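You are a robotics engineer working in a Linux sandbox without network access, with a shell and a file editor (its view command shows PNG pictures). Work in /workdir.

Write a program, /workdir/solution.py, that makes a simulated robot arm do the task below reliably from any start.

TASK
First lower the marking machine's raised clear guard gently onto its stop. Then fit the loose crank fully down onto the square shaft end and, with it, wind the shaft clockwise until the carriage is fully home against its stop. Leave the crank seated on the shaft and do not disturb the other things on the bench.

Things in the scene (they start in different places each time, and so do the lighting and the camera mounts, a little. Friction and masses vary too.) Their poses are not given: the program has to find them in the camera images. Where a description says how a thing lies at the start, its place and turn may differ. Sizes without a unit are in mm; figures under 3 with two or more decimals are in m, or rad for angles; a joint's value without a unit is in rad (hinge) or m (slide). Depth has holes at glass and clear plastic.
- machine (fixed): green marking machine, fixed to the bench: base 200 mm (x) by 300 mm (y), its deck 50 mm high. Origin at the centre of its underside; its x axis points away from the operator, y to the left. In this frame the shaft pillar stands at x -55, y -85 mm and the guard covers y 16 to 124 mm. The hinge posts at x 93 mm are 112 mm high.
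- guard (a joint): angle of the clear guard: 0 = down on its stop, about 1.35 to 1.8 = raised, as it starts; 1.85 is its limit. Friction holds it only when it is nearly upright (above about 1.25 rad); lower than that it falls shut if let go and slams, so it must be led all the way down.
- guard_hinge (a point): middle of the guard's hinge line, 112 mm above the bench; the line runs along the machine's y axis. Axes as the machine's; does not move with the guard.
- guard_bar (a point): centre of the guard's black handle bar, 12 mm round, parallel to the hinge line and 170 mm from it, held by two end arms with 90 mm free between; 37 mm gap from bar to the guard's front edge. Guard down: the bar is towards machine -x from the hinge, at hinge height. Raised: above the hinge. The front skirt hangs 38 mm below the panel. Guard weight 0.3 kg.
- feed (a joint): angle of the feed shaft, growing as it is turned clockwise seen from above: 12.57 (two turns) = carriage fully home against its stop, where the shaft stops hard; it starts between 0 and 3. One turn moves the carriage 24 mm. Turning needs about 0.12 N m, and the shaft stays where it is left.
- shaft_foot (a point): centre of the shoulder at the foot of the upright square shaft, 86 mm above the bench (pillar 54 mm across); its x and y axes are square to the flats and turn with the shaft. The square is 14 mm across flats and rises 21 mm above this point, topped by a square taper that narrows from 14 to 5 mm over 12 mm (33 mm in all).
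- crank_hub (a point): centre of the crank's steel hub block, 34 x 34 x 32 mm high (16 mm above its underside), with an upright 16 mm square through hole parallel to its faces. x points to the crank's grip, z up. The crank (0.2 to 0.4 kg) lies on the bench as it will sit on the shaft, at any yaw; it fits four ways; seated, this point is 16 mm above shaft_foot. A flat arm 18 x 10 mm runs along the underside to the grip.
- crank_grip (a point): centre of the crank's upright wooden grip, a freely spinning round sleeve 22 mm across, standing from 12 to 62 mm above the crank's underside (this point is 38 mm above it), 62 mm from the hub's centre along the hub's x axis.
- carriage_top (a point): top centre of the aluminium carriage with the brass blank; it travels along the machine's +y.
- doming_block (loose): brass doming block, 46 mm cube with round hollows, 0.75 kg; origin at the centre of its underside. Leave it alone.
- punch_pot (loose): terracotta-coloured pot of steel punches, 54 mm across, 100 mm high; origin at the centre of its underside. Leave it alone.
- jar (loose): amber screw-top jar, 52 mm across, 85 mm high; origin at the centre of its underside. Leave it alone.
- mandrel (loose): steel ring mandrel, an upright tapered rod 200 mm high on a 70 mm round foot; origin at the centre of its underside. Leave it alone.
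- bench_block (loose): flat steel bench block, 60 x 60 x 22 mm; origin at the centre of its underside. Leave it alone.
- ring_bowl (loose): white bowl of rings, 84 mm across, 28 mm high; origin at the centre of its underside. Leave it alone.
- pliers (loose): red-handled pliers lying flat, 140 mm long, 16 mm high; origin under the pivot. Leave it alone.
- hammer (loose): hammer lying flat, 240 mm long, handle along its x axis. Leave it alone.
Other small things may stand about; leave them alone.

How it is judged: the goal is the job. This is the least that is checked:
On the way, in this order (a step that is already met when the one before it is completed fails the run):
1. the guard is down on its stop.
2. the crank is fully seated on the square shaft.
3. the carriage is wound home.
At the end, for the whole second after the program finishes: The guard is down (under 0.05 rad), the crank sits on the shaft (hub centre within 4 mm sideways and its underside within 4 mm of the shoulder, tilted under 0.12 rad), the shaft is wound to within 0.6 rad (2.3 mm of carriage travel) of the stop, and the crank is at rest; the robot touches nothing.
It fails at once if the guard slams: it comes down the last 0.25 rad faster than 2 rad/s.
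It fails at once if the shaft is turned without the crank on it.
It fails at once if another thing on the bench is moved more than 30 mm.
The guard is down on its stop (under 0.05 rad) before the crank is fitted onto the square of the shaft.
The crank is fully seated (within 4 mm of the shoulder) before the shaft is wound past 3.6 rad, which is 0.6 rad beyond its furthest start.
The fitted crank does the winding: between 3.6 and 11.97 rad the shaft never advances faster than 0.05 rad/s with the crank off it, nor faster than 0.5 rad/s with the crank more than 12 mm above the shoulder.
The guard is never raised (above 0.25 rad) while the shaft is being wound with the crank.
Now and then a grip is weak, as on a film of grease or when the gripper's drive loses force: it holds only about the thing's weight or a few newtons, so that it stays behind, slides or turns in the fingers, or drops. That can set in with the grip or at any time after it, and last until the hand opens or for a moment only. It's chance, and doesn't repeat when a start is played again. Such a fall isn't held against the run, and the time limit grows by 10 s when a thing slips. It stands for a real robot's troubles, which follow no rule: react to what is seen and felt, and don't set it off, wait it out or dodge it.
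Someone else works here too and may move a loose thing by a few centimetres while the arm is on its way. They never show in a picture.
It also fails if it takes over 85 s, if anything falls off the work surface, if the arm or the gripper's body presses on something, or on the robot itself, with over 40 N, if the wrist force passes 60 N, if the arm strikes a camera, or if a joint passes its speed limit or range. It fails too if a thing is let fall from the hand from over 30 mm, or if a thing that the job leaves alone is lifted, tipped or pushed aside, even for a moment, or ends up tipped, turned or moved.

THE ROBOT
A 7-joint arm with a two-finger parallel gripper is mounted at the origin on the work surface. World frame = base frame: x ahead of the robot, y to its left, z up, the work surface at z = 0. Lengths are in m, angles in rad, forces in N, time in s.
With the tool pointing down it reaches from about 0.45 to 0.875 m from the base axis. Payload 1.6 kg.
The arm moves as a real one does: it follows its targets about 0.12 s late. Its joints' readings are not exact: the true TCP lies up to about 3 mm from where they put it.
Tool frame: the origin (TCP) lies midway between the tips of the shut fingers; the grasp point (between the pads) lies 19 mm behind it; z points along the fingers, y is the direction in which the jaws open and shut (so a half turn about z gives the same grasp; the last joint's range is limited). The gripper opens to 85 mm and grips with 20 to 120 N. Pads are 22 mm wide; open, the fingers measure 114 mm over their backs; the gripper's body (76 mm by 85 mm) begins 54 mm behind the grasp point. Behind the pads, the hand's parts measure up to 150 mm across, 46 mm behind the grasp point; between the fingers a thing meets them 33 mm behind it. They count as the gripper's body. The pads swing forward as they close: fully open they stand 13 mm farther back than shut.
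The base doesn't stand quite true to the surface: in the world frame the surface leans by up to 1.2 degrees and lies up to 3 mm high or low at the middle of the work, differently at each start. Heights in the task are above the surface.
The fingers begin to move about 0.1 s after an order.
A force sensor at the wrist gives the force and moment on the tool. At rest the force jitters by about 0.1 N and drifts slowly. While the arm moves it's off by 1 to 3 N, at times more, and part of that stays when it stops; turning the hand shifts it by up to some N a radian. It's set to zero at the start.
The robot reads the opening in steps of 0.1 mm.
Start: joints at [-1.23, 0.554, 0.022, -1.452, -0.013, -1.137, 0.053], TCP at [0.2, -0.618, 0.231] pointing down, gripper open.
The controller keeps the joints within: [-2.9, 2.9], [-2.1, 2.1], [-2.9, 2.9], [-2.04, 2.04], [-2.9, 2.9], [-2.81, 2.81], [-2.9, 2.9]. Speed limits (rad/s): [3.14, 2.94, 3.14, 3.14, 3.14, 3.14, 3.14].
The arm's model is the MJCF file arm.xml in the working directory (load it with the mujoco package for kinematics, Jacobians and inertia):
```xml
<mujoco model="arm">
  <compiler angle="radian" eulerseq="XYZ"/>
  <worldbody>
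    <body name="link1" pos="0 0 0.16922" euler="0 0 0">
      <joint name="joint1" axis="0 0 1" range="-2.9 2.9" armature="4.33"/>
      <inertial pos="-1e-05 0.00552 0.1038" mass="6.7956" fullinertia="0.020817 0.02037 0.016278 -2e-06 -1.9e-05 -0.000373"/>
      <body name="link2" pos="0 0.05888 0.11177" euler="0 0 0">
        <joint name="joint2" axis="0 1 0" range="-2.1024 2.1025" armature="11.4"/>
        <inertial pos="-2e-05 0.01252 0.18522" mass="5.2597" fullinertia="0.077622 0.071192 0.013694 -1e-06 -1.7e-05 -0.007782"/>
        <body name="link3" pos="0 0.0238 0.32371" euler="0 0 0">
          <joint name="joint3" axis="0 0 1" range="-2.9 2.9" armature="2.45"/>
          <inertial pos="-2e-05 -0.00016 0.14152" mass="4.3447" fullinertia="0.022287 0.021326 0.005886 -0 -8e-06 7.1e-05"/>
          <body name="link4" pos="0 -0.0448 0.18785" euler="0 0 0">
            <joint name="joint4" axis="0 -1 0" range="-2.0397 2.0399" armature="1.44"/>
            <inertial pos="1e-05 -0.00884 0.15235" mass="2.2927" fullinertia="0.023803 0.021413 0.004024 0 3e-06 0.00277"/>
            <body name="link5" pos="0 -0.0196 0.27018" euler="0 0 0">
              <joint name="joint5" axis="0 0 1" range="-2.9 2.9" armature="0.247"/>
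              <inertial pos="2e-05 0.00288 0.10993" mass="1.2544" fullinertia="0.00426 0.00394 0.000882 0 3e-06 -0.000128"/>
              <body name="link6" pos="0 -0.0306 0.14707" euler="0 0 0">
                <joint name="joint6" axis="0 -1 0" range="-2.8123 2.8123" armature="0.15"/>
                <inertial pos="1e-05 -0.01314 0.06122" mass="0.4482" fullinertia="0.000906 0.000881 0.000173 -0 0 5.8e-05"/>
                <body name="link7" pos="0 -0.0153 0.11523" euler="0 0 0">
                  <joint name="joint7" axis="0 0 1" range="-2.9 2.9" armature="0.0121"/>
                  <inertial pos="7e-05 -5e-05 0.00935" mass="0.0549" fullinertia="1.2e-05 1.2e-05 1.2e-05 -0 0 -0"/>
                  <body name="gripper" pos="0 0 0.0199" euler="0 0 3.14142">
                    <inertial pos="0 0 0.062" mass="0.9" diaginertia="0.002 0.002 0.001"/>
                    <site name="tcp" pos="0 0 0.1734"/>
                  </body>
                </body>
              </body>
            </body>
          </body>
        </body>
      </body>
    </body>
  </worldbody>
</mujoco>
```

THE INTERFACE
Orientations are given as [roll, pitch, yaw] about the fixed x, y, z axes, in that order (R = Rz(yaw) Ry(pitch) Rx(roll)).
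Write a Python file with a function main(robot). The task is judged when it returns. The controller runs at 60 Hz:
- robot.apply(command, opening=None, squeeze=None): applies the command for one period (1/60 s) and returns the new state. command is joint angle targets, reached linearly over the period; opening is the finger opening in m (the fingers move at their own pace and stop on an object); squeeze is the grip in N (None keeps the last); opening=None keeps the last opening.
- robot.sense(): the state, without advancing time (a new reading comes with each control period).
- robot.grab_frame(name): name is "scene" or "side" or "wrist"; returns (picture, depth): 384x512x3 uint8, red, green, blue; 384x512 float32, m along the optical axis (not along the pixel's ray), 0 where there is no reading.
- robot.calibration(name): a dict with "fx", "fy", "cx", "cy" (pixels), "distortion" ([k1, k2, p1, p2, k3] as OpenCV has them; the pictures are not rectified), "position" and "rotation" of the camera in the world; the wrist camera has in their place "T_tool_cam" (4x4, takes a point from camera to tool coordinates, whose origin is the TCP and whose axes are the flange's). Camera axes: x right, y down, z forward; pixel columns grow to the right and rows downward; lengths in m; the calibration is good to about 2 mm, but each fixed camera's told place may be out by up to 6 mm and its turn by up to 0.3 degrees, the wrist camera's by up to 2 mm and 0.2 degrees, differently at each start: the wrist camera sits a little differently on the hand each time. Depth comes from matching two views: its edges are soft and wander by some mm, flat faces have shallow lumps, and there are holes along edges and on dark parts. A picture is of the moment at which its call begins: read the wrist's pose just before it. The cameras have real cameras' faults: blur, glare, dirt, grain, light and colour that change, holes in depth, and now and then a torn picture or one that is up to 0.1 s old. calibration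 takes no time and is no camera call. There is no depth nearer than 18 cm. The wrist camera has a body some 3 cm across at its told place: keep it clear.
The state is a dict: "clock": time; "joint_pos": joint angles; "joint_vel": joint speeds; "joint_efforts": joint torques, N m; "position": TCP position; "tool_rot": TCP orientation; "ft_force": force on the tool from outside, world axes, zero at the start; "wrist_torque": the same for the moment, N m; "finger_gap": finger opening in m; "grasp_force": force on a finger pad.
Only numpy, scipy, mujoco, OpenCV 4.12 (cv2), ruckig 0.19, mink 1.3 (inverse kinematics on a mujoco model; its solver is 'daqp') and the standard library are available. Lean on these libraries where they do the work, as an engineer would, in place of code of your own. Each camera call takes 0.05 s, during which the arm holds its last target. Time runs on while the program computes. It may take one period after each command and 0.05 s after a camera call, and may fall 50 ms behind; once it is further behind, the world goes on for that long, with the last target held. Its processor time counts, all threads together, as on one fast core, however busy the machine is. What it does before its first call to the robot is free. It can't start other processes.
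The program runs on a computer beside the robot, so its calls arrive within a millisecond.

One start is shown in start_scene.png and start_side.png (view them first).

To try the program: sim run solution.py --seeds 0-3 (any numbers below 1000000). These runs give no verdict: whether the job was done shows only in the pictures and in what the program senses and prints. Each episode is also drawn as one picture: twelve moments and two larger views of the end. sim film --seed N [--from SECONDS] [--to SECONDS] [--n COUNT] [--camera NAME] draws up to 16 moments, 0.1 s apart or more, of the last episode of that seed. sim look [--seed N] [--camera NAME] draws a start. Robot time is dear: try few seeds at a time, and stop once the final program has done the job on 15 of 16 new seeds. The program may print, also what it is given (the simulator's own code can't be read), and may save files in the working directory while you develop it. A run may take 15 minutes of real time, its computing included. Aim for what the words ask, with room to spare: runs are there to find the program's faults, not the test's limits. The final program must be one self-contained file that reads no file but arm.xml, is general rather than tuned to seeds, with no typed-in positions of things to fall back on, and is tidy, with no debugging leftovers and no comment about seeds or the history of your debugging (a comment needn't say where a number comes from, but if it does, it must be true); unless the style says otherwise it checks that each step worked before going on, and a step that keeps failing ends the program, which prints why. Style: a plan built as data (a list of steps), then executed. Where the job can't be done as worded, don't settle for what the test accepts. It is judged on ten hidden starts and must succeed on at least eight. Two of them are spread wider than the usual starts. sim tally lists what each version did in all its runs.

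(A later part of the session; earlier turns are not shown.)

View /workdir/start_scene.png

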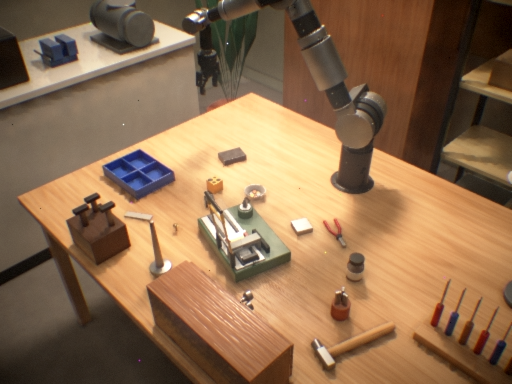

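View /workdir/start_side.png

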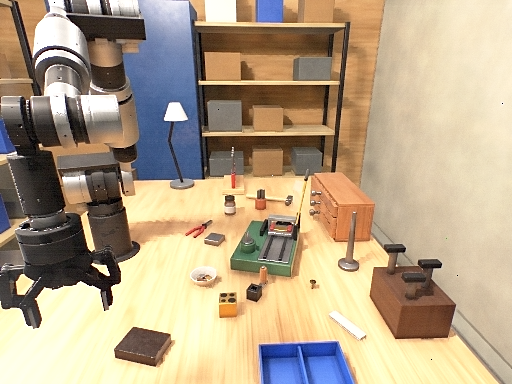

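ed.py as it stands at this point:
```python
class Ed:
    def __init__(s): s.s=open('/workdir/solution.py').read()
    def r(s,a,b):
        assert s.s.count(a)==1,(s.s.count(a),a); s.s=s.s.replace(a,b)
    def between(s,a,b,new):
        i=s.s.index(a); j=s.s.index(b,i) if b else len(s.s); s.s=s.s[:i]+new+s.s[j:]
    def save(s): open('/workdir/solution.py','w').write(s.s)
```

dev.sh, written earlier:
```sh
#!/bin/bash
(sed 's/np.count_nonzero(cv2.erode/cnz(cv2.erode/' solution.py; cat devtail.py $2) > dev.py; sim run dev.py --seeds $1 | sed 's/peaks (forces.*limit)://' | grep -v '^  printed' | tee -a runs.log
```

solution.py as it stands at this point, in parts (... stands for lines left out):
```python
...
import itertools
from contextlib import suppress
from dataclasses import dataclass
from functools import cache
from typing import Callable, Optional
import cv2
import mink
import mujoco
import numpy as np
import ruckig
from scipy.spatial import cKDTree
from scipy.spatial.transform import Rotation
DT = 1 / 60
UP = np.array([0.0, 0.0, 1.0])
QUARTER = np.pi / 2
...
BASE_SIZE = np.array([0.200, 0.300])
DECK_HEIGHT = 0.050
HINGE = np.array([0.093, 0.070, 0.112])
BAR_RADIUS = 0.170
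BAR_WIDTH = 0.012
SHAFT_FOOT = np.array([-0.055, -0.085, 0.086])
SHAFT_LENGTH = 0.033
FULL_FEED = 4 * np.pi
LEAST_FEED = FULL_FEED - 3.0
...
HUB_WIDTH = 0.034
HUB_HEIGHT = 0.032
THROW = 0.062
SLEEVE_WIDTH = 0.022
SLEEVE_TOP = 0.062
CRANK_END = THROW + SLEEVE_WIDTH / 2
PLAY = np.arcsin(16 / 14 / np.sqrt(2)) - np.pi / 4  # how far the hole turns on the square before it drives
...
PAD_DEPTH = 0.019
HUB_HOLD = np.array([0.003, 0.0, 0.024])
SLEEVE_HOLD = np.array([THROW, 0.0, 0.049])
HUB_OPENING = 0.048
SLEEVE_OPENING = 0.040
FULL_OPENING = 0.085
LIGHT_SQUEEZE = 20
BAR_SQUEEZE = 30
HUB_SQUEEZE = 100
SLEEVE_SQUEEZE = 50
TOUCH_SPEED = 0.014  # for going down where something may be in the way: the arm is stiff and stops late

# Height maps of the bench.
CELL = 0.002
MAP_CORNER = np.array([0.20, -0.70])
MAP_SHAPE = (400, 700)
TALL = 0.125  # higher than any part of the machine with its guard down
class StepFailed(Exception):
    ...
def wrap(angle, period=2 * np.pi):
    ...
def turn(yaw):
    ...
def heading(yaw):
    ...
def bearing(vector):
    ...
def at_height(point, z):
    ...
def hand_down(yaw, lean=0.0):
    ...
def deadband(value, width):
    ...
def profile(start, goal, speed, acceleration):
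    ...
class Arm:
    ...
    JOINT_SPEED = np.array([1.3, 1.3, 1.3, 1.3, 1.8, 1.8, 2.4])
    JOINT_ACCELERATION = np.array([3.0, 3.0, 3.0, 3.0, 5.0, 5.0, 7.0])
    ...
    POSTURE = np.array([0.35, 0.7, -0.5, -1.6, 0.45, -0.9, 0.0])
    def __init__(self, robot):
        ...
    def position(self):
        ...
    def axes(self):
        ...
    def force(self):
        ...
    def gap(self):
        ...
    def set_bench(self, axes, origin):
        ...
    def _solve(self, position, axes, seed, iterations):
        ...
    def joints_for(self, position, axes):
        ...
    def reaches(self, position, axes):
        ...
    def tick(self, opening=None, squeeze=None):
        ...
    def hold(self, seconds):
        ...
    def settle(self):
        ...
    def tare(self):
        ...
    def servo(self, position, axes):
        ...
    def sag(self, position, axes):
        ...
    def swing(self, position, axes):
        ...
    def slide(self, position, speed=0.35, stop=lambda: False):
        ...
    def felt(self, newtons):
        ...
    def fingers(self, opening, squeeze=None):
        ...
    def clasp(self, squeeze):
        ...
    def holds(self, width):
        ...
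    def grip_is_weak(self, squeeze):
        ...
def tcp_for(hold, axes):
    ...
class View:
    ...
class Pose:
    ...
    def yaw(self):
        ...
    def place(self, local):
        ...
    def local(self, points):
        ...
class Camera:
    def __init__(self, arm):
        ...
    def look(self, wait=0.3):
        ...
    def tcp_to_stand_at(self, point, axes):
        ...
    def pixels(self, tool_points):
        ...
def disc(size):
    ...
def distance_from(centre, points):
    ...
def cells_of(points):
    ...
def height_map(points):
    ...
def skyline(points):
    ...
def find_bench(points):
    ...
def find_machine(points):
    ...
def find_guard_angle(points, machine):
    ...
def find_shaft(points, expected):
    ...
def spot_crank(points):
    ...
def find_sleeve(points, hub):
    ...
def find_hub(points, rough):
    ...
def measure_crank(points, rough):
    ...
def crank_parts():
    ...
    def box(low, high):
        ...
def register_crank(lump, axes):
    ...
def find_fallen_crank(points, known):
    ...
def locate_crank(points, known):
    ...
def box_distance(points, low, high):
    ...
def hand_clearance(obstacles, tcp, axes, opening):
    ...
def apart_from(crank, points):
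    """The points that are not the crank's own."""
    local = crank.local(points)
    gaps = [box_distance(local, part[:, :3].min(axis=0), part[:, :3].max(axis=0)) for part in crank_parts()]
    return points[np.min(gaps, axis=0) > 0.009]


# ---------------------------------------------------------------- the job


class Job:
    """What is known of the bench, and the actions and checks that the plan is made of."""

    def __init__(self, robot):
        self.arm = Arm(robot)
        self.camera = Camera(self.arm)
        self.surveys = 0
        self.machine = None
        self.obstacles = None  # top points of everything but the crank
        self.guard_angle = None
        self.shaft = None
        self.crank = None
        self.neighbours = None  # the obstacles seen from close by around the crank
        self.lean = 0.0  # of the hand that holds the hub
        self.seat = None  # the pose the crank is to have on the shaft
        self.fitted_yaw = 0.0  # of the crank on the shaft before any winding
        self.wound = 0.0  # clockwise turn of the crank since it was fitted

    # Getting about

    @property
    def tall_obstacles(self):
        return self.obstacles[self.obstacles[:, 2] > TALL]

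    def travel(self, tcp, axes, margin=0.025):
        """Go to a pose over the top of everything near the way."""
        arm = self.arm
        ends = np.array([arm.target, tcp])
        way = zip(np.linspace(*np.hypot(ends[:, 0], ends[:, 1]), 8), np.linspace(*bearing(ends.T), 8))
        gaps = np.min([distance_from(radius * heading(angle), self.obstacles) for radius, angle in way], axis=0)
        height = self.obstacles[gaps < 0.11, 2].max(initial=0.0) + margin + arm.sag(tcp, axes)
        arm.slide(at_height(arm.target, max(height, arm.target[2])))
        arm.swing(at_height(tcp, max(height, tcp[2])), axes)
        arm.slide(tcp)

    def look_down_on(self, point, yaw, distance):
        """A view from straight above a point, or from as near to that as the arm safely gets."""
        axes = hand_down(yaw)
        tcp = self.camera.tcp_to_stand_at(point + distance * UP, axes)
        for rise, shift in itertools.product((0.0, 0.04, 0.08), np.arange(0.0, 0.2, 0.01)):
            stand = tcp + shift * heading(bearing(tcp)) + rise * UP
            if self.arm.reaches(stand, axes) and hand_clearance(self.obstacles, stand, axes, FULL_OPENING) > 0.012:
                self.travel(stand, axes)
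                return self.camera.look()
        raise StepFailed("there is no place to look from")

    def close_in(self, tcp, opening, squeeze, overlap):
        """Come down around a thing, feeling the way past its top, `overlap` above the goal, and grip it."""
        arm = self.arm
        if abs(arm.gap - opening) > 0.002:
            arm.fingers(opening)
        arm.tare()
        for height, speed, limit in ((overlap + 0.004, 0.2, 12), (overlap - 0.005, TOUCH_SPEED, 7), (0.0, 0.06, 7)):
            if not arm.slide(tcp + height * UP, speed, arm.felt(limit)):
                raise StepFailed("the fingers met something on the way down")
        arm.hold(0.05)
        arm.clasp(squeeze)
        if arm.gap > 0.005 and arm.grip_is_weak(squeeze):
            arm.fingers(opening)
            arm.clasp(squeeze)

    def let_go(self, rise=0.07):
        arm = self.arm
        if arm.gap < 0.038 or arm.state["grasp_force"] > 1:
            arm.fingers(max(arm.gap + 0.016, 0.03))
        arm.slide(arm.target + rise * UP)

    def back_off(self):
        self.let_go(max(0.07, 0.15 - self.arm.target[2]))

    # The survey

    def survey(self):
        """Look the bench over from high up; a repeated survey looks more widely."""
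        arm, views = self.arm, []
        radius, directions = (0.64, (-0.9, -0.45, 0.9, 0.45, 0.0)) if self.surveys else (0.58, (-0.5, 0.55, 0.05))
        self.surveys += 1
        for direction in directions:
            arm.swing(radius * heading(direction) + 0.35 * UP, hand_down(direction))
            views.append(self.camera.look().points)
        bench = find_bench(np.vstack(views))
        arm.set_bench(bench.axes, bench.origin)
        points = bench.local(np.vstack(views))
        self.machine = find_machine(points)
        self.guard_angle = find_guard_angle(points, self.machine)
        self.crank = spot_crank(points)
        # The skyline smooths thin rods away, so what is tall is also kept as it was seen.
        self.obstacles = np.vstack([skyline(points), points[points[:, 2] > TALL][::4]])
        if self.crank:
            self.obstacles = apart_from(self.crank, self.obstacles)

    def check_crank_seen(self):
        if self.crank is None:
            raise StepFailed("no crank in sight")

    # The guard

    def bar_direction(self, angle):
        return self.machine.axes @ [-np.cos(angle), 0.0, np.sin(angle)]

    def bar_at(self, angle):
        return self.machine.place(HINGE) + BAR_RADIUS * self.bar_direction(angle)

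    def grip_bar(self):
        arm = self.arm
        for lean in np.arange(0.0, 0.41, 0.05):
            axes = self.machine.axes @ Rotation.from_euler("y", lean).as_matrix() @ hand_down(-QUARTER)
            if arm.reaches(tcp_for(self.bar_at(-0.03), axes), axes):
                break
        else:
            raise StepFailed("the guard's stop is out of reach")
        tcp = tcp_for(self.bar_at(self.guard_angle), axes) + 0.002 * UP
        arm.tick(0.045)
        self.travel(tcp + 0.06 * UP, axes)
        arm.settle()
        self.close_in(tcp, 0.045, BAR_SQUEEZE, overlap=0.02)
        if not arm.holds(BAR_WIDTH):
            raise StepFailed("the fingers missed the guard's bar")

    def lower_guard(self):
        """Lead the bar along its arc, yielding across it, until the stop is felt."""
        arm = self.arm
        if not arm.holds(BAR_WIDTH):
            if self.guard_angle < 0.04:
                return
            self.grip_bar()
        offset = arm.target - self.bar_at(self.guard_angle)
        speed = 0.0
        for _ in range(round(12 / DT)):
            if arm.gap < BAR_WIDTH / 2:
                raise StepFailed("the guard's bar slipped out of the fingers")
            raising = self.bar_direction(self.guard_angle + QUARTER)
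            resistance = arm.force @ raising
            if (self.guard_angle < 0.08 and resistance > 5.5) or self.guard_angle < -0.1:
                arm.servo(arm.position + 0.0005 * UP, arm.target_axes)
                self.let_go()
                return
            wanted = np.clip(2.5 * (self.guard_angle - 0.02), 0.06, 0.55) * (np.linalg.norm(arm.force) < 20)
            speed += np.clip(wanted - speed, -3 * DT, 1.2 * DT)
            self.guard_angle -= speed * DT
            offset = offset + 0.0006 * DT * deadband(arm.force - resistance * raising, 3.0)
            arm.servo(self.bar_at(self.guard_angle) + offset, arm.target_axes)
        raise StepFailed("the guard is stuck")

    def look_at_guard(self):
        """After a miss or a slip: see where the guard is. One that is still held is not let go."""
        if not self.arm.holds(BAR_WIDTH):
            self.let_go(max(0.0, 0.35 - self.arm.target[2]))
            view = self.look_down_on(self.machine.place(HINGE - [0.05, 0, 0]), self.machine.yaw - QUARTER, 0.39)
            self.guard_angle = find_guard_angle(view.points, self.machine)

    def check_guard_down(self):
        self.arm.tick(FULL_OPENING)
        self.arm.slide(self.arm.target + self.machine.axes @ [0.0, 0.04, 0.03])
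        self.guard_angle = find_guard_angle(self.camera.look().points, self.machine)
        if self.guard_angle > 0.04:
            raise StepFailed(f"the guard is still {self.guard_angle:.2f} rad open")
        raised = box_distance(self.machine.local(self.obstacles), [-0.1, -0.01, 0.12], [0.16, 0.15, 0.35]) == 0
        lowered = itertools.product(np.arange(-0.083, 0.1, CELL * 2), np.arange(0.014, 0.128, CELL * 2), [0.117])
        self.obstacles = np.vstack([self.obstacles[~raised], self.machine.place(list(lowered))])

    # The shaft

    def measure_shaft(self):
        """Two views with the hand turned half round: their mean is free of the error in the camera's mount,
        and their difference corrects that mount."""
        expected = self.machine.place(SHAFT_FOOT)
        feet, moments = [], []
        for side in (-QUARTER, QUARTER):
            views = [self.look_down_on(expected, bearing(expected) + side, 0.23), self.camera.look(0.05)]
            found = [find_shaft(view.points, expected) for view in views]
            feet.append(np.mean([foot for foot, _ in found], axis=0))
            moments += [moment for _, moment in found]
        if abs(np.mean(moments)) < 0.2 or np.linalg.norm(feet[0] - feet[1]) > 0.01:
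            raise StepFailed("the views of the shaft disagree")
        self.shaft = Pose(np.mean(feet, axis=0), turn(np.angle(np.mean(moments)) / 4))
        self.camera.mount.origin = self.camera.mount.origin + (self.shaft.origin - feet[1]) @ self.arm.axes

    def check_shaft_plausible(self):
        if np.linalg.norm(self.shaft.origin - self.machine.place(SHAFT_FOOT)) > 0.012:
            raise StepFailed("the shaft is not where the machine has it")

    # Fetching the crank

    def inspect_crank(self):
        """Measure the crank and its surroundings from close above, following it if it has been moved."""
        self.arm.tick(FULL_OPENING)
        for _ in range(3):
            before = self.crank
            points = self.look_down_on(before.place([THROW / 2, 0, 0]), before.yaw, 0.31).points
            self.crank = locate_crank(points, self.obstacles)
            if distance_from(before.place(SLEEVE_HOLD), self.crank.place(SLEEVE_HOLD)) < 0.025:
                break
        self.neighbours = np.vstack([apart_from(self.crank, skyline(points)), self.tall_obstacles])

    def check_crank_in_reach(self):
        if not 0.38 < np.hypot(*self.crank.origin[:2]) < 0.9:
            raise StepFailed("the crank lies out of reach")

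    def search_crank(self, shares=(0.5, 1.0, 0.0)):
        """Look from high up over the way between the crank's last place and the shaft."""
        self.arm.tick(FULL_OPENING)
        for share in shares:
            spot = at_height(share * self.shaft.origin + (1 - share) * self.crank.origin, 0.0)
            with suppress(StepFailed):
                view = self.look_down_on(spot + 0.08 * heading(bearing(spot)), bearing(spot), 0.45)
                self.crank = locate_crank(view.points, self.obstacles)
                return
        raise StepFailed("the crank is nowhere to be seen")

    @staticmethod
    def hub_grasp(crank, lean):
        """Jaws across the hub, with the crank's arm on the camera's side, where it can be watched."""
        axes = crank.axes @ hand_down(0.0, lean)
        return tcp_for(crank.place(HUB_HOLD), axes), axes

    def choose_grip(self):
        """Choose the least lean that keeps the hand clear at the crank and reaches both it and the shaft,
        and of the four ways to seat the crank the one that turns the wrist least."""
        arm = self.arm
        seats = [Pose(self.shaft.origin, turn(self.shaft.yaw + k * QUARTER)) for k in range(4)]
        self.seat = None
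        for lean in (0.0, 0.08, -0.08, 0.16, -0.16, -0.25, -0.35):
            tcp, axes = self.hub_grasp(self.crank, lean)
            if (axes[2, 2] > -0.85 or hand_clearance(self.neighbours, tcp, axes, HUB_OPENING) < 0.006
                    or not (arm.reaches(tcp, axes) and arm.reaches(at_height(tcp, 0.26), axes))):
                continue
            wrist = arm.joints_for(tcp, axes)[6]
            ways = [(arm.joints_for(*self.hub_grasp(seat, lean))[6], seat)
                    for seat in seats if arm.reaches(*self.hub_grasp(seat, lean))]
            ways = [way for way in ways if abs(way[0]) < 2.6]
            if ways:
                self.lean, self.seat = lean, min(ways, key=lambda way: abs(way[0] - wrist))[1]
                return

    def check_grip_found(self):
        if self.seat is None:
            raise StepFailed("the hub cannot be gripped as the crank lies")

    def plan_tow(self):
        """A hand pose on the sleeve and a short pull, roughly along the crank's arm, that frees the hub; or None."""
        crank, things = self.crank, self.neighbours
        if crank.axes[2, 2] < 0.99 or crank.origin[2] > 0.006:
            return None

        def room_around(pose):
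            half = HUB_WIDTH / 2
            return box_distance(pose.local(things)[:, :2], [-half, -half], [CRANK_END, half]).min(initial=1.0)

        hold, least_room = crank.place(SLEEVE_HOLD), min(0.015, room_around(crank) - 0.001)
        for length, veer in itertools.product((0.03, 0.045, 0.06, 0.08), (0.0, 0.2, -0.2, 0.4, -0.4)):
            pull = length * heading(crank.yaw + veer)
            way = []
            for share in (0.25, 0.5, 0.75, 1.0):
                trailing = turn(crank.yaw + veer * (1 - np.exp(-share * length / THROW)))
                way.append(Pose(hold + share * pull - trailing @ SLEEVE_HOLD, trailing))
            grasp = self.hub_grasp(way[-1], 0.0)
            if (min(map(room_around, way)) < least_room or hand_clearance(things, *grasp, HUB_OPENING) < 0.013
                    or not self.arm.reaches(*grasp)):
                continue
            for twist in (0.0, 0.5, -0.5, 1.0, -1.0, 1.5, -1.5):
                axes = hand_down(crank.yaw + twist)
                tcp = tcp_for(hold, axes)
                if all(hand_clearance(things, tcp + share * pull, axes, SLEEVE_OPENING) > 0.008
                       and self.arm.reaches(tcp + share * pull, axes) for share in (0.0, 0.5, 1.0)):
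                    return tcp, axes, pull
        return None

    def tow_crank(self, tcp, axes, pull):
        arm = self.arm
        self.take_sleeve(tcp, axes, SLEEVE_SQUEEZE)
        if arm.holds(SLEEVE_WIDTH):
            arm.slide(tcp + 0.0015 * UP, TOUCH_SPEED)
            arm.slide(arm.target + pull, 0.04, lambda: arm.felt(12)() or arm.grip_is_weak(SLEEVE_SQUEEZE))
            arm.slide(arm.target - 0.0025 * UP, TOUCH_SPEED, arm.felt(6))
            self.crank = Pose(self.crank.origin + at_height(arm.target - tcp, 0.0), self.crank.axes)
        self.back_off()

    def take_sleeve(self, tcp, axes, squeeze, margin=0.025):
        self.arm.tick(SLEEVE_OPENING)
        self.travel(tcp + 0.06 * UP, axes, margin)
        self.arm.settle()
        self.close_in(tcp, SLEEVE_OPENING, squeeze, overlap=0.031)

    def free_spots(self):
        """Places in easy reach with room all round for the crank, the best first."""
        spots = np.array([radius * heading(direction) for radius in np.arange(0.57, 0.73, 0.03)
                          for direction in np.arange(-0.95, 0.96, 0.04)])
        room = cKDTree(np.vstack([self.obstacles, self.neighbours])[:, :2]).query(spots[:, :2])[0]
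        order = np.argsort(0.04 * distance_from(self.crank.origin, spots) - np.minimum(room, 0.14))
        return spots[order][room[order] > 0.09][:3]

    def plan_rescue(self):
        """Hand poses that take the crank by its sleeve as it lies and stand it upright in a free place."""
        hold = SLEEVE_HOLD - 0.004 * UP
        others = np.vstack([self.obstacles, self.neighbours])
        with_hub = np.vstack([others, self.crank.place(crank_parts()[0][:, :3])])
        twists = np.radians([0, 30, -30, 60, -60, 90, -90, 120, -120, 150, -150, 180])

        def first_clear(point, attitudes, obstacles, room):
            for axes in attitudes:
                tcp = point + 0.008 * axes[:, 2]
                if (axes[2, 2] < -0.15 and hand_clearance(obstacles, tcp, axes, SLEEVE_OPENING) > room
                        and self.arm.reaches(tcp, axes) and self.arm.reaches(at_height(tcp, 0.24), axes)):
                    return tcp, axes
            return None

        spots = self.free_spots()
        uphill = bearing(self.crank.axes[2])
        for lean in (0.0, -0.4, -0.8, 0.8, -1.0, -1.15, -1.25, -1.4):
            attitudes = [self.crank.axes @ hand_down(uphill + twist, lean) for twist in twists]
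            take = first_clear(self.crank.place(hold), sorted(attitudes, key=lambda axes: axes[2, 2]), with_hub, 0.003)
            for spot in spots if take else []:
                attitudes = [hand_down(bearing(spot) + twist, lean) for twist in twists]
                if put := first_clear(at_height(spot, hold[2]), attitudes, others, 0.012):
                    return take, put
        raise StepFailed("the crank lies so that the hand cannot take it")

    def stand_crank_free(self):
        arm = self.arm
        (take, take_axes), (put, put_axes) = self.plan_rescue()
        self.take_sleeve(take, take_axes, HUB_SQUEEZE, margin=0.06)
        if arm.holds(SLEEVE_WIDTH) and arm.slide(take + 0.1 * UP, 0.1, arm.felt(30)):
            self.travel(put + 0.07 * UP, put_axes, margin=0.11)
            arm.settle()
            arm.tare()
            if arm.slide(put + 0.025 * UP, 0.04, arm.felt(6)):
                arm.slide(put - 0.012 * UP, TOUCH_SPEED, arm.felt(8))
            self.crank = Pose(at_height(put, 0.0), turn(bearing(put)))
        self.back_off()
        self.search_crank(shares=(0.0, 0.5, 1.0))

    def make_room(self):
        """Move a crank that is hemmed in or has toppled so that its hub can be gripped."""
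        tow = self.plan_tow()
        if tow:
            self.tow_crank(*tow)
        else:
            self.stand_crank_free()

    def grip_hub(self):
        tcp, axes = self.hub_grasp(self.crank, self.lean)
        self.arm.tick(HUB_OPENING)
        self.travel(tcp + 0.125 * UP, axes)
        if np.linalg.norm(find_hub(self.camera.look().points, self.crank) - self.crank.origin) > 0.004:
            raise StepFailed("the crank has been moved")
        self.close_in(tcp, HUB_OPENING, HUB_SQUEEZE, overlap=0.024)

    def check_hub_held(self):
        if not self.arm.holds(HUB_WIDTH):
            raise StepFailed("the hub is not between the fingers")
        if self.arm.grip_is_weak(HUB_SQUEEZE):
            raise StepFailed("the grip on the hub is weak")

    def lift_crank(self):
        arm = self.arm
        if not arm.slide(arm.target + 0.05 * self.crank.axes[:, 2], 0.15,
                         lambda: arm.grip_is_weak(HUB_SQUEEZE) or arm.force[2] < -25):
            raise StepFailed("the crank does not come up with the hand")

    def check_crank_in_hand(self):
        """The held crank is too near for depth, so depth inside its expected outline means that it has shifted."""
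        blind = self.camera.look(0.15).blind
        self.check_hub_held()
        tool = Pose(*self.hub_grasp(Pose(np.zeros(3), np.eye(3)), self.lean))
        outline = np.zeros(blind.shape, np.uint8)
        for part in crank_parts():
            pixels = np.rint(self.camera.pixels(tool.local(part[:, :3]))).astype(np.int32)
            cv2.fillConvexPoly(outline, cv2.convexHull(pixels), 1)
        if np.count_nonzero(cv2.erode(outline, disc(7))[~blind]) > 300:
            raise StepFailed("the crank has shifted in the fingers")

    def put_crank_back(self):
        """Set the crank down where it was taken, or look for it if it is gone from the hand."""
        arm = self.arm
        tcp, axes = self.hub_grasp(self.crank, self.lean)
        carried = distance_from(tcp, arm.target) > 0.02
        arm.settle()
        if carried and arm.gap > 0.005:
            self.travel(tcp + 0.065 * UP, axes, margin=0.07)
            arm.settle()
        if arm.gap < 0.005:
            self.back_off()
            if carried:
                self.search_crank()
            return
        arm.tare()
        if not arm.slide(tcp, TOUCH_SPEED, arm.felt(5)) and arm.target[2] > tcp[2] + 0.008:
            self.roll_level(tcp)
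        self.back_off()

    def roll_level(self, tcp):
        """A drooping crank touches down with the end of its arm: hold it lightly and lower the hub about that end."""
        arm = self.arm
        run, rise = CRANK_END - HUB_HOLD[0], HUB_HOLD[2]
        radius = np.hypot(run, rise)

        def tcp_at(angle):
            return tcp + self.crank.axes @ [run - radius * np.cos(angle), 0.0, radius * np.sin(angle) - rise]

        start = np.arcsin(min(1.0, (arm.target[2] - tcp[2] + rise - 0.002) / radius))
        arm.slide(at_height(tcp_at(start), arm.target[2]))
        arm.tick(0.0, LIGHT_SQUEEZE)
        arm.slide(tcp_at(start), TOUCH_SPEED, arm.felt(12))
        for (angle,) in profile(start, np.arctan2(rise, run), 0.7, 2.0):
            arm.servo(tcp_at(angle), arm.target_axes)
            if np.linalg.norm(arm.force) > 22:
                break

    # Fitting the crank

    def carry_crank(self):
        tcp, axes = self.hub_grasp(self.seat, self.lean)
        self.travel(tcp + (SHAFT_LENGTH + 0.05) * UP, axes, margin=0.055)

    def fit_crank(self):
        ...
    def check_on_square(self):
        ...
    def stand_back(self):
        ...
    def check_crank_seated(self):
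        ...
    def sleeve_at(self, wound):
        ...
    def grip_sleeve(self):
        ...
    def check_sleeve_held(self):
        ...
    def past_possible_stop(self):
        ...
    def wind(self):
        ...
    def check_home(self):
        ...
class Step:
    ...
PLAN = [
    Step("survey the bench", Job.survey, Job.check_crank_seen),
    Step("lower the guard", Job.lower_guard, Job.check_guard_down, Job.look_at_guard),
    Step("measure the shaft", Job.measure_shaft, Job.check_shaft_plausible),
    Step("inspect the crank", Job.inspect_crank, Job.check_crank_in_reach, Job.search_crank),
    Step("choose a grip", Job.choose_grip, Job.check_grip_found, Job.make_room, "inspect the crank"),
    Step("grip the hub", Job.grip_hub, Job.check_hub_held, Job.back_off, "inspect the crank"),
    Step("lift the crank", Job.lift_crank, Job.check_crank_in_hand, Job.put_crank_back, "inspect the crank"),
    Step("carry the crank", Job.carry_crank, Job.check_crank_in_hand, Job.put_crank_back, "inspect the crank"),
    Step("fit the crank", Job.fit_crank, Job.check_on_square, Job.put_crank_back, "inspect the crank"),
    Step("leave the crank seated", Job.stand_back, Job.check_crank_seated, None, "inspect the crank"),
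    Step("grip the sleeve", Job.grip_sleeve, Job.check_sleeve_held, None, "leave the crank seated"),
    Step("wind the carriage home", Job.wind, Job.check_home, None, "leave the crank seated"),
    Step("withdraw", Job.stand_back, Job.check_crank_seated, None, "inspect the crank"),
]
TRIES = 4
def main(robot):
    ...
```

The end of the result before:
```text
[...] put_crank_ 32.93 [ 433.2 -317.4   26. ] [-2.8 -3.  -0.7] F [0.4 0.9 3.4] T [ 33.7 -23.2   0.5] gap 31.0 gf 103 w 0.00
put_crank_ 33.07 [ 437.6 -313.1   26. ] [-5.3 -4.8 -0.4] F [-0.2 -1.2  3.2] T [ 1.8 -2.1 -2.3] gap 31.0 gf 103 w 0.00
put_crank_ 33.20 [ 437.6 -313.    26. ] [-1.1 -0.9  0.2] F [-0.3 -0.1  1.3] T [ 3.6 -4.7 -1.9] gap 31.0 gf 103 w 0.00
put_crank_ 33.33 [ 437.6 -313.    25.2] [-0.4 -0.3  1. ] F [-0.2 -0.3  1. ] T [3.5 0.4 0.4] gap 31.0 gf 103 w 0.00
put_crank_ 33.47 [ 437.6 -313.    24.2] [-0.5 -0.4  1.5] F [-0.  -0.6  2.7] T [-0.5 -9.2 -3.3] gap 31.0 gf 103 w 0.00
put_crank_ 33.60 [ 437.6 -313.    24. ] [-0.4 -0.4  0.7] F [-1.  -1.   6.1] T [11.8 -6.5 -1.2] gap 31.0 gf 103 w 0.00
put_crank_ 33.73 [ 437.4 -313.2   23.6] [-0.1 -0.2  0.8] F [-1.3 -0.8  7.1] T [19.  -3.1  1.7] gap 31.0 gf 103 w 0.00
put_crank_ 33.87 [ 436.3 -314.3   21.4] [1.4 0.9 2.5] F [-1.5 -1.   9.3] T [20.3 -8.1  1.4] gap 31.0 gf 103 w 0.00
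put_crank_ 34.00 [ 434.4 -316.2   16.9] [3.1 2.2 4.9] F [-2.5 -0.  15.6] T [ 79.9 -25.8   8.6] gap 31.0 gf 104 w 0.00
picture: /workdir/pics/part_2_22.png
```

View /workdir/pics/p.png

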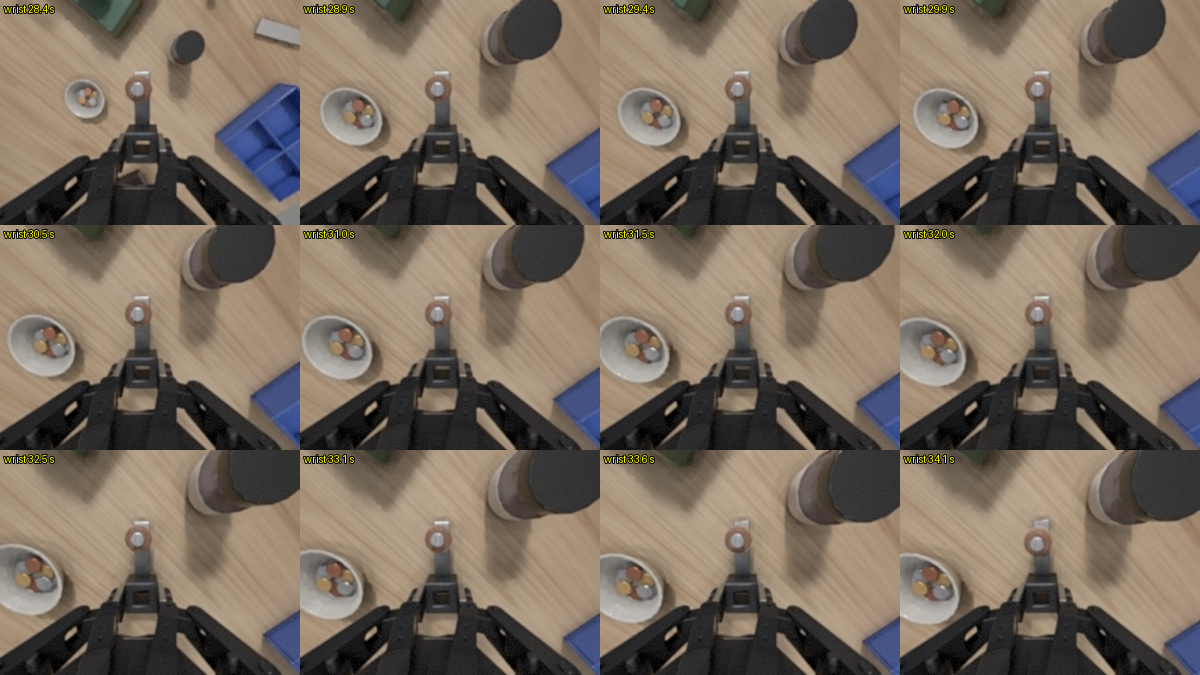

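```bash
cd /workdir; python3 - <<'E'
from ed import Ed
e=Ed()
e.r("arm.target[2] > tcp[2] + 0.008:","arm.target[2] > tcp[2] + SAFE_RELEASE:")
e.r("TOUCH_SPEED = ","SAFE_RELEASE = 0.022  # a slipped crank that touches down may be let go with the hand this much too high\nTOUCH_SPEED = ")
e.between("    def roll_level","    # Fitting the crank",'''    def roll_level(self, tcp):
        """A drooping crank touches down with the end of its arm: lower the hub about that end."""
        arm = self.arm
        run, rise = CRANK_END - HUB_HOLD[0], HUB_HOLD[2]
        radius = np.hypot(run, rise)

        def tcp_at(angle):
            return tcp + self.crank.axes @ [run - radius * np.cos(angle), 0.0, radius * np.sin(angle) - rise]

        start = np.arcsin(min(1.0, (arm.target[2] - tcp[2] + rise) / radius))
        arm.slide(arm.target + 0.002 * UP)
        arm.slide(at_height(tcp_at(start), arm.target[2]))
        arm.slide(tcp_at(start), TOUCH_SPEED, arm.felt(12))
        for (angle,) in profile(start, np.arcsin((rise + SAFE_RELEASE / 2) / radius), TOUCH_SPEED / radius, 2.0):
            arm.servo(tcp_at(angle), arm.target_axes)
            if np.linalg.norm(arm.force) > 22:
                arm.servo(arm.position, arm.target_axes)
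                break

''')
e.between("        radius, directions = ","        bench = find_bench",'''        stations = [(0.58, -0.5), (0.7, -0.2), (0.58, 0.55), (0.58, 0.05)]
        if self.surveys:
            stations = [(0.68, 0.5), (0.6, 0.95), (0.6, -0.95), (0.68, -0.6)] + stations
        self.surveys += 1
        for radius, direction in stations:
            arm.swing(radius * heading(direction) + 0.35 * UP, hand_down(direction))
            views.append(self.camera.look().points)
''')
e.save()
E
mk(){ sed "1s/.*/FAULTS=$2/" h1.py > $1; }
mk h6.py "[('survey',400,40,.03,100)]"
./dev.sh 22 h3.py | sed 's/lower_guard@.*lift_crank@2/.../'; cat solution.py | sed -n '520,760p'
```

```text
seed 22: ran (65.7 s, 0.33 s of it while the program computed)
   {'wrist_N': 17.21, 'joint_speed': 0.73}
    Could not carry the crank: the crank has shifted in the fingers.
    Done: the guard is down, the crank is seated and the carriage is home.
    survey@5.8 F5  | ...6.3 F6  | check_crank_in_hand@26.5 F4 px=[7] | carry_crank@28.1 F10  | check_crank_in_hand@28.3 F4 px=[1539] | put_crank_back@35.5 F7  | inspect_crank@36.3 F3  | check_grip_found@36.3 F0 lean=0.0 clr=39 rs=0.534 | grip_hub@40.2 F14  | lift_crank@40.9 F5  | check_crank_in_hand@41.0 F4 px=[4] | carry_crank@42.7 F6  | check_crank_in_hand@42.8 F4 px=[1] | fit_crank@46.7 F9 off=[-3.7  3.  -0.6] | stand_back@49.1 F11  | check_crank_seated@49.4 F1 d=[ 2.1 -0.8 -0.6] | grip_sleeve@53.2 F3  | wind@62.3 F15 w=9.93 past=0.19 | stand_back@63.9 F11  | check_crank_seated@64.2 F2 d=[ 1.2 -0.1 -0.5]
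    data/r_19933711.pkl
seed 22 drawn, picture: /workdir/pics/film_57_22.png
1 run
    with suppress(StepFailed):
        if rough and (upright := measure_crank(points, rough)):
            return upright
    return find_fallen_crank(points, known)


def box_distance(points, low, high):
    return np.linalg.norm(np.maximum(np.maximum(np.subtract(low, points), points - high), 0), axis=-1)


def hand_clearance(obstacles, tcp, axes, opening):
    """Least distance from the obstacles to the hand, wrist and camera as they come straight down to a pose."""
    jaw = opening / 2
    # Each box: least and greatest x, half width along the jaws, nearest and farthest distance behind the TCP.
    sizes = [(-0.011, 0.011, jaw + 0.015, 0.002, 0.04), (-0.014, 0.014, jaw + 0.026, 0.04, 0.05),
             (-0.02, 0.02, jaw + 0.036, 0.05, 0.07), (-0.02, 0.02, 0.066, 0.07, 0.085),
             (-0.02, 0.02, 0.07, 0.085, 0.12), (-0.038, 0.038, 0.043, 0.073, 0.25),
             (0.0, 0.095, 0.03, 0.12, 0.17), (-0.07, 0.07, 0.07, 0.25, 0.36)]
    boxes = [([back, -half, -far], [front, half, -close]) for back, front, half, close, far in sizes]
    corners = np.array([corner for box in boxes for corner in itertools.product(*zip(*box))])
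    if (tcp[2] + corners @ axes[2]).min() < 0.002:
        return 0.0
    near = obstacles[(distance_from(tcp - 0.15 * axes[:, 2], obstacles) < 0.28) & (obstacles[:, 2] > tcp[2] - 0.02)]
    local = np.vstack([(near - tcp - rise * UP) @ axes for rise in (0.0, 0.04, 0.1)])
    return min(box_distance(local, *box).min(initial=1.0) for box in boxes)


def apart_from(crank, points):
    """The points that are not the crank's own."""
    local = crank.local(points)
    gaps = [box_distance(local, part[:, :3].min(axis=0), part[:, :3].max(axis=0)) for part in crank_parts()]
    return points[np.min(gaps, axis=0) > 0.009]


# ---------------------------------------------------------------- the job


class Job:
    """What is known of the bench, and the actions and checks that the plan is made of."""

    def __init__(self, robot):
        self.arm = Arm(robot)
        self.camera = Camera(self.arm)
        self.surveys = 0
        self.machine = None
        self.obstacles = None  # top points of everything but the crank
        self.guard_angle = None
        self.shaft = None
        self.crank = None
        self.neighbours = None  # the obstacles seen from close by around the crank
        self.lean = 0.0  # of the hand that holds the hub
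        self.seat = None  # the pose the crank is to have on the shaft
        self.fitted_yaw = 0.0  # of the crank on the shaft before any winding
        self.wound = 0.0  # clockwise turn of the crank since it was fitted

    # Getting about

    @property
    def tall_obstacles(self):
        return self.obstacles[self.obstacles[:, 2] > TALL]

    def travel(self, tcp, axes, margin=0.025):
        """Go to a pose over the top of everything near the way."""
        arm = self.arm
        ends = np.array([arm.target, tcp])
        way = zip(np.linspace(*np.hypot(ends[:, 0], ends[:, 1]), 8), np.linspace(*bearing(ends.T), 8))
        gaps = np.min([distance_from(radius * heading(angle), self.obstacles) for radius, angle in way], axis=0)
        height = self.obstacles[gaps < 0.11, 2].max(initial=0.0) + margin + arm.sag(tcp, axes)
        arm.slide(at_height(arm.target, max(height, arm.target[2])))
        arm.swing(at_height(tcp, max(height, tcp[2])), axes)
        arm.slide(tcp)

    def look_down_on(self, point, yaw, distance):
        """A view from straight above a point, or from as near to that as the arm safely gets."""
        axes = hand_down(yaw)
        tcp = self.camera.tcp_to_stand_at(point + distance * UP, axes)
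        for rise, shift in itertools.product((0.0, 0.04, 0.08), np.arange(0.0, 0.2, 0.01)):
            stand = tcp + shift * heading(bearing(tcp)) + rise * UP
            if self.arm.reaches(stand, axes) and hand_clearance(self.obstacles, stand, axes, FULL_OPENING) > 0.012:
                self.travel(stand, axes)
                return self.camera.look()
        raise StepFailed("there is no place to look from")

    def close_in(self, tcp, opening, squeeze, overlap):
        """Come down around a thing, feeling the way past its top, `overlap` above the goal, and grip it."""
        arm = self.arm
        if abs(arm.gap - opening) > 0.002:
            arm.fingers(opening)
        arm.tare()
        for height, speed, limit in ((overlap + 0.004, 0.2, 12), (overlap - 0.005, TOUCH_SPEED, 7), (0.0, 0.06, 7)):
            if not arm.slide(tcp + height * UP, speed, arm.felt(limit)):
                raise StepFailed("the fingers met something on the way down")
        arm.hold(0.05)
        arm.clasp(squeeze)
        if arm.gap > 0.005 and arm.grip_is_weak(squeeze):
            arm.fingers(opening)
            arm.clasp(squeeze)

    def let_go(self, rise=0.07):
        arm = self.arm
        if arm.gap < 0.038 or arm.state["grasp_force"] > 1:
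            arm.fingers(max(arm.gap + 0.016, 0.03))
        arm.slide(arm.target + rise * UP)

    def back_off(self):
        self.let_go(max(0.07, 0.15 - self.arm.target[2]))

    # The survey

    def survey(self):
        """Look the bench over from high up; a repeated survey looks more widely."""
        arm, views = self.arm, []
        stations = [(0.58, -0.5), (0.7, -0.2), (0.58, 0.55), (0.58, 0.05)]
        if self.surveys:
            stations = [(0.68, 0.5), (0.6, 0.95), (0.6, -0.95), (0.68, -0.6)] + stations
        self.surveys += 1
        for radius, direction in stations:
            arm.swing(radius * heading(direction) + 0.35 * UP, hand_down(direction))
            views.append(self.camera.look().points)
        bench = find_bench(np.vstack(views))
        arm.set_bench(bench.axes, bench.origin)
        points = bench.local(np.vstack(views))
        self.machine = find_machine(points)
        self.guard_angle = find_guard_angle(points, self.machine)
        self.crank = spot_crank(points)
        # The skyline smooths thin rods away, so what is tall is also kept as it was seen.
        self.obstacles = np.vstack([skyline(points), points[points[:, 2] > TALL][::4]])
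        if self.crank:
            self.obstacles = apart_from(self.crank, self.obstacles)

    def check_crank_seen(self):
        if self.crank is None:
            raise StepFailed("no crank in sight")

    # The guard

    def bar_direction(self, angle):
        return self.machine.axes @ [-np.cos(angle), 0.0, np.sin(angle)]

    def bar_at(self, angle):
        return self.machine.place(HINGE) + BAR_RADIUS * self.bar_direction(angle)

    def grip_bar(self):
        arm = self.arm
        for lean in np.arange(0.0, 0.41, 0.05):
            axes = self.machine.axes @ Rotation.from_euler("y", lean).as_matrix() @ hand_down(-QUARTER)
            if arm.reaches(tcp_for(self.bar_at(-0.03), axes), axes):
                break
        else:
            raise StepFailed("the guard's stop is out of reach")
        tcp = tcp_for(self.bar_at(self.guard_angle), axes) + 0.002 * UP
        arm.tick(0.045)
        self.travel(tcp + 0.06 * UP, axes)
        arm.settle()
        self.close_in(tcp, 0.045, BAR_SQUEEZE, overlap=0.02)
        if not arm.holds(BAR_WIDTH):
            raise StepFailed("the fingers missed the guard's bar")

    def lower_guard(self):
        """Lead the bar along its arc, yielding across it, until the stop is felt."""
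        arm = self.arm
        if not arm.holds(BAR_WIDTH):
            if self.guard_angle < 0.04:
                return
            self.grip_bar()
        offset = arm.target - self.bar_at(self.guard_angle)
        speed = 0.0
        for _ in range(round(12 / DT)):
            if arm.gap < BAR_WIDTH / 2:
                raise StepFailed("the guard's bar slipped out of the fingers")
            raising = self.bar_direction(self.guard_angle + QUARTER)
            resistance = arm.force @ raising
            if (self.guard_angle < 0.08 and resistance > 5.5) or self.guard_angle < -0.1:
                arm.servo(arm.position + 0.0005 * UP, arm.target_axes)
                self.let_go()
                return
            wanted = np.clip(2.5 * (self.guard_angle - 0.02), 0.06, 0.55) * (np.linalg.norm(arm.force) < 20)
            speed += np.clip(wanted - speed, -3 * DT, 1.2 * DT)
            self.guard_angle -= speed * DT
            offset = offset + 0.0006 * DT * deadband(arm.force - resistance * raising, 3.0)
            arm.servo(self.bar_at(self.guard_angle) + offset, arm.target_axes)
        raise StepFailed("the guard is stuck")

    def look_at_guard(self):
        """After a miss or a slip: see where the guard is. One that is still held is not let go."""
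        if not self.arm.holds(BAR_WIDTH):
            self.let_go(max(0.0, 0.35 - self.arm.target[2]))
            view = self.look_down_on(self.machine.place(HINGE - [0.05, 0, 0]), self.machine.yaw - QUARTER, 0.39)
            self.guard_angle = find_guard_angle(view.points, self.machine)

    def check_guard_down(self):
        self.arm.tick(FULL_OPENING)
        self.arm.slide(self.arm.target + self.machine.axes @ [0.0, 0.04, 0.03])
        self.guard_angle = find_guard_angle(self.camera.look().points, self.machine)
        if self.guard_angle > 0.04:
            raise StepFailed(f"the guard is still {self.guard_angle:.2f} rad open")
        raised = box_distance(self.machine.local(self.obstacles), [-0.1, -0.01, 0.12], [0.16, 0.15, 0.35]) == 0
        lowered = itertools.product(np.arange(-0.083, 0.1, CELL * 2), np.arange(0.014, 0.128, CELL * 2), [0.117])
        self.obstacles = np.vstack([self.obstacles[~raised], self.machine.place(list(lowered))])

    # The shaft

    def measure_shaft(self):
        """Two views with the hand turned half round: their mean is free of the error in the camera's mount,
        and their difference corrects that mount."""
        expected = self.machine.place(SHAFT_FOOT)
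        feet, moments = [], []
        for side in (-QUARTER, QUARTER):
            views = [self.look_down_on(expected, bearing(expected) + side, 0.23), self.camera.look(0.05)]
            found = [find_shaft(view.points, expected) for view in views]
            feet.append(np.mean([foot for foot, _ in found], axis=0))
            moments += [moment for _, moment in found]
        if abs(np.mean(moments)) < 0.2 or np.linalg.norm(feet[0] - feet[1]) > 0.01:
            raise StepFailed("the views of the shaft disagree")
        self.shaft = Pose(np.mean(feet, axis=0), turn(np.angle(np.mean(moments)) / 4))
        self.camera.mount.origin = self.camera.mount.origin + (self.shaft.origin - feet[1]) @ self.arm.axes

    def check_shaft_plausible(self):
        if np.linalg.norm(self.shaft.origin - self.machine.place(SHAFT_FOOT)) > 0.012:
            raise StepFailed("the shaft is not where the machine has it")

    # Fetching the crank

    def inspect_crank(self):
        """Measure the crank and its surroundings from close above, following it if it has been moved."""
        self.arm.tick(FULL_OPENING)
        for _ in range(3):
            before = self.crank
            points = self.look_down_on(before.place([THROW / 2, 0, 0]), before.yaw, 0.31).points
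            self.crank = locate_crank(points, self.obstacles)
            if distance_from(before.place(SLEEVE_HOLD), self.crank.place(SLEEVE_HOLD)) < 0.025:
                break
        self.neighbours = np.vstack([apart_from(self.crank, skyline(points)), self.tall_obstacles])

    def check_crank_in_reach(self):
        if not 0.38 < np.hypot(*self.crank.origin[:2]) < 0.9:
            raise StepFailed("the crank lies out of reach")

    def search_crank(self, shares=(0.5, 1.0, 0.0)):
        """Look from high up over the way between the crank's last place and the shaft."""
        self.arm.tick(FULL_OPENING)
```

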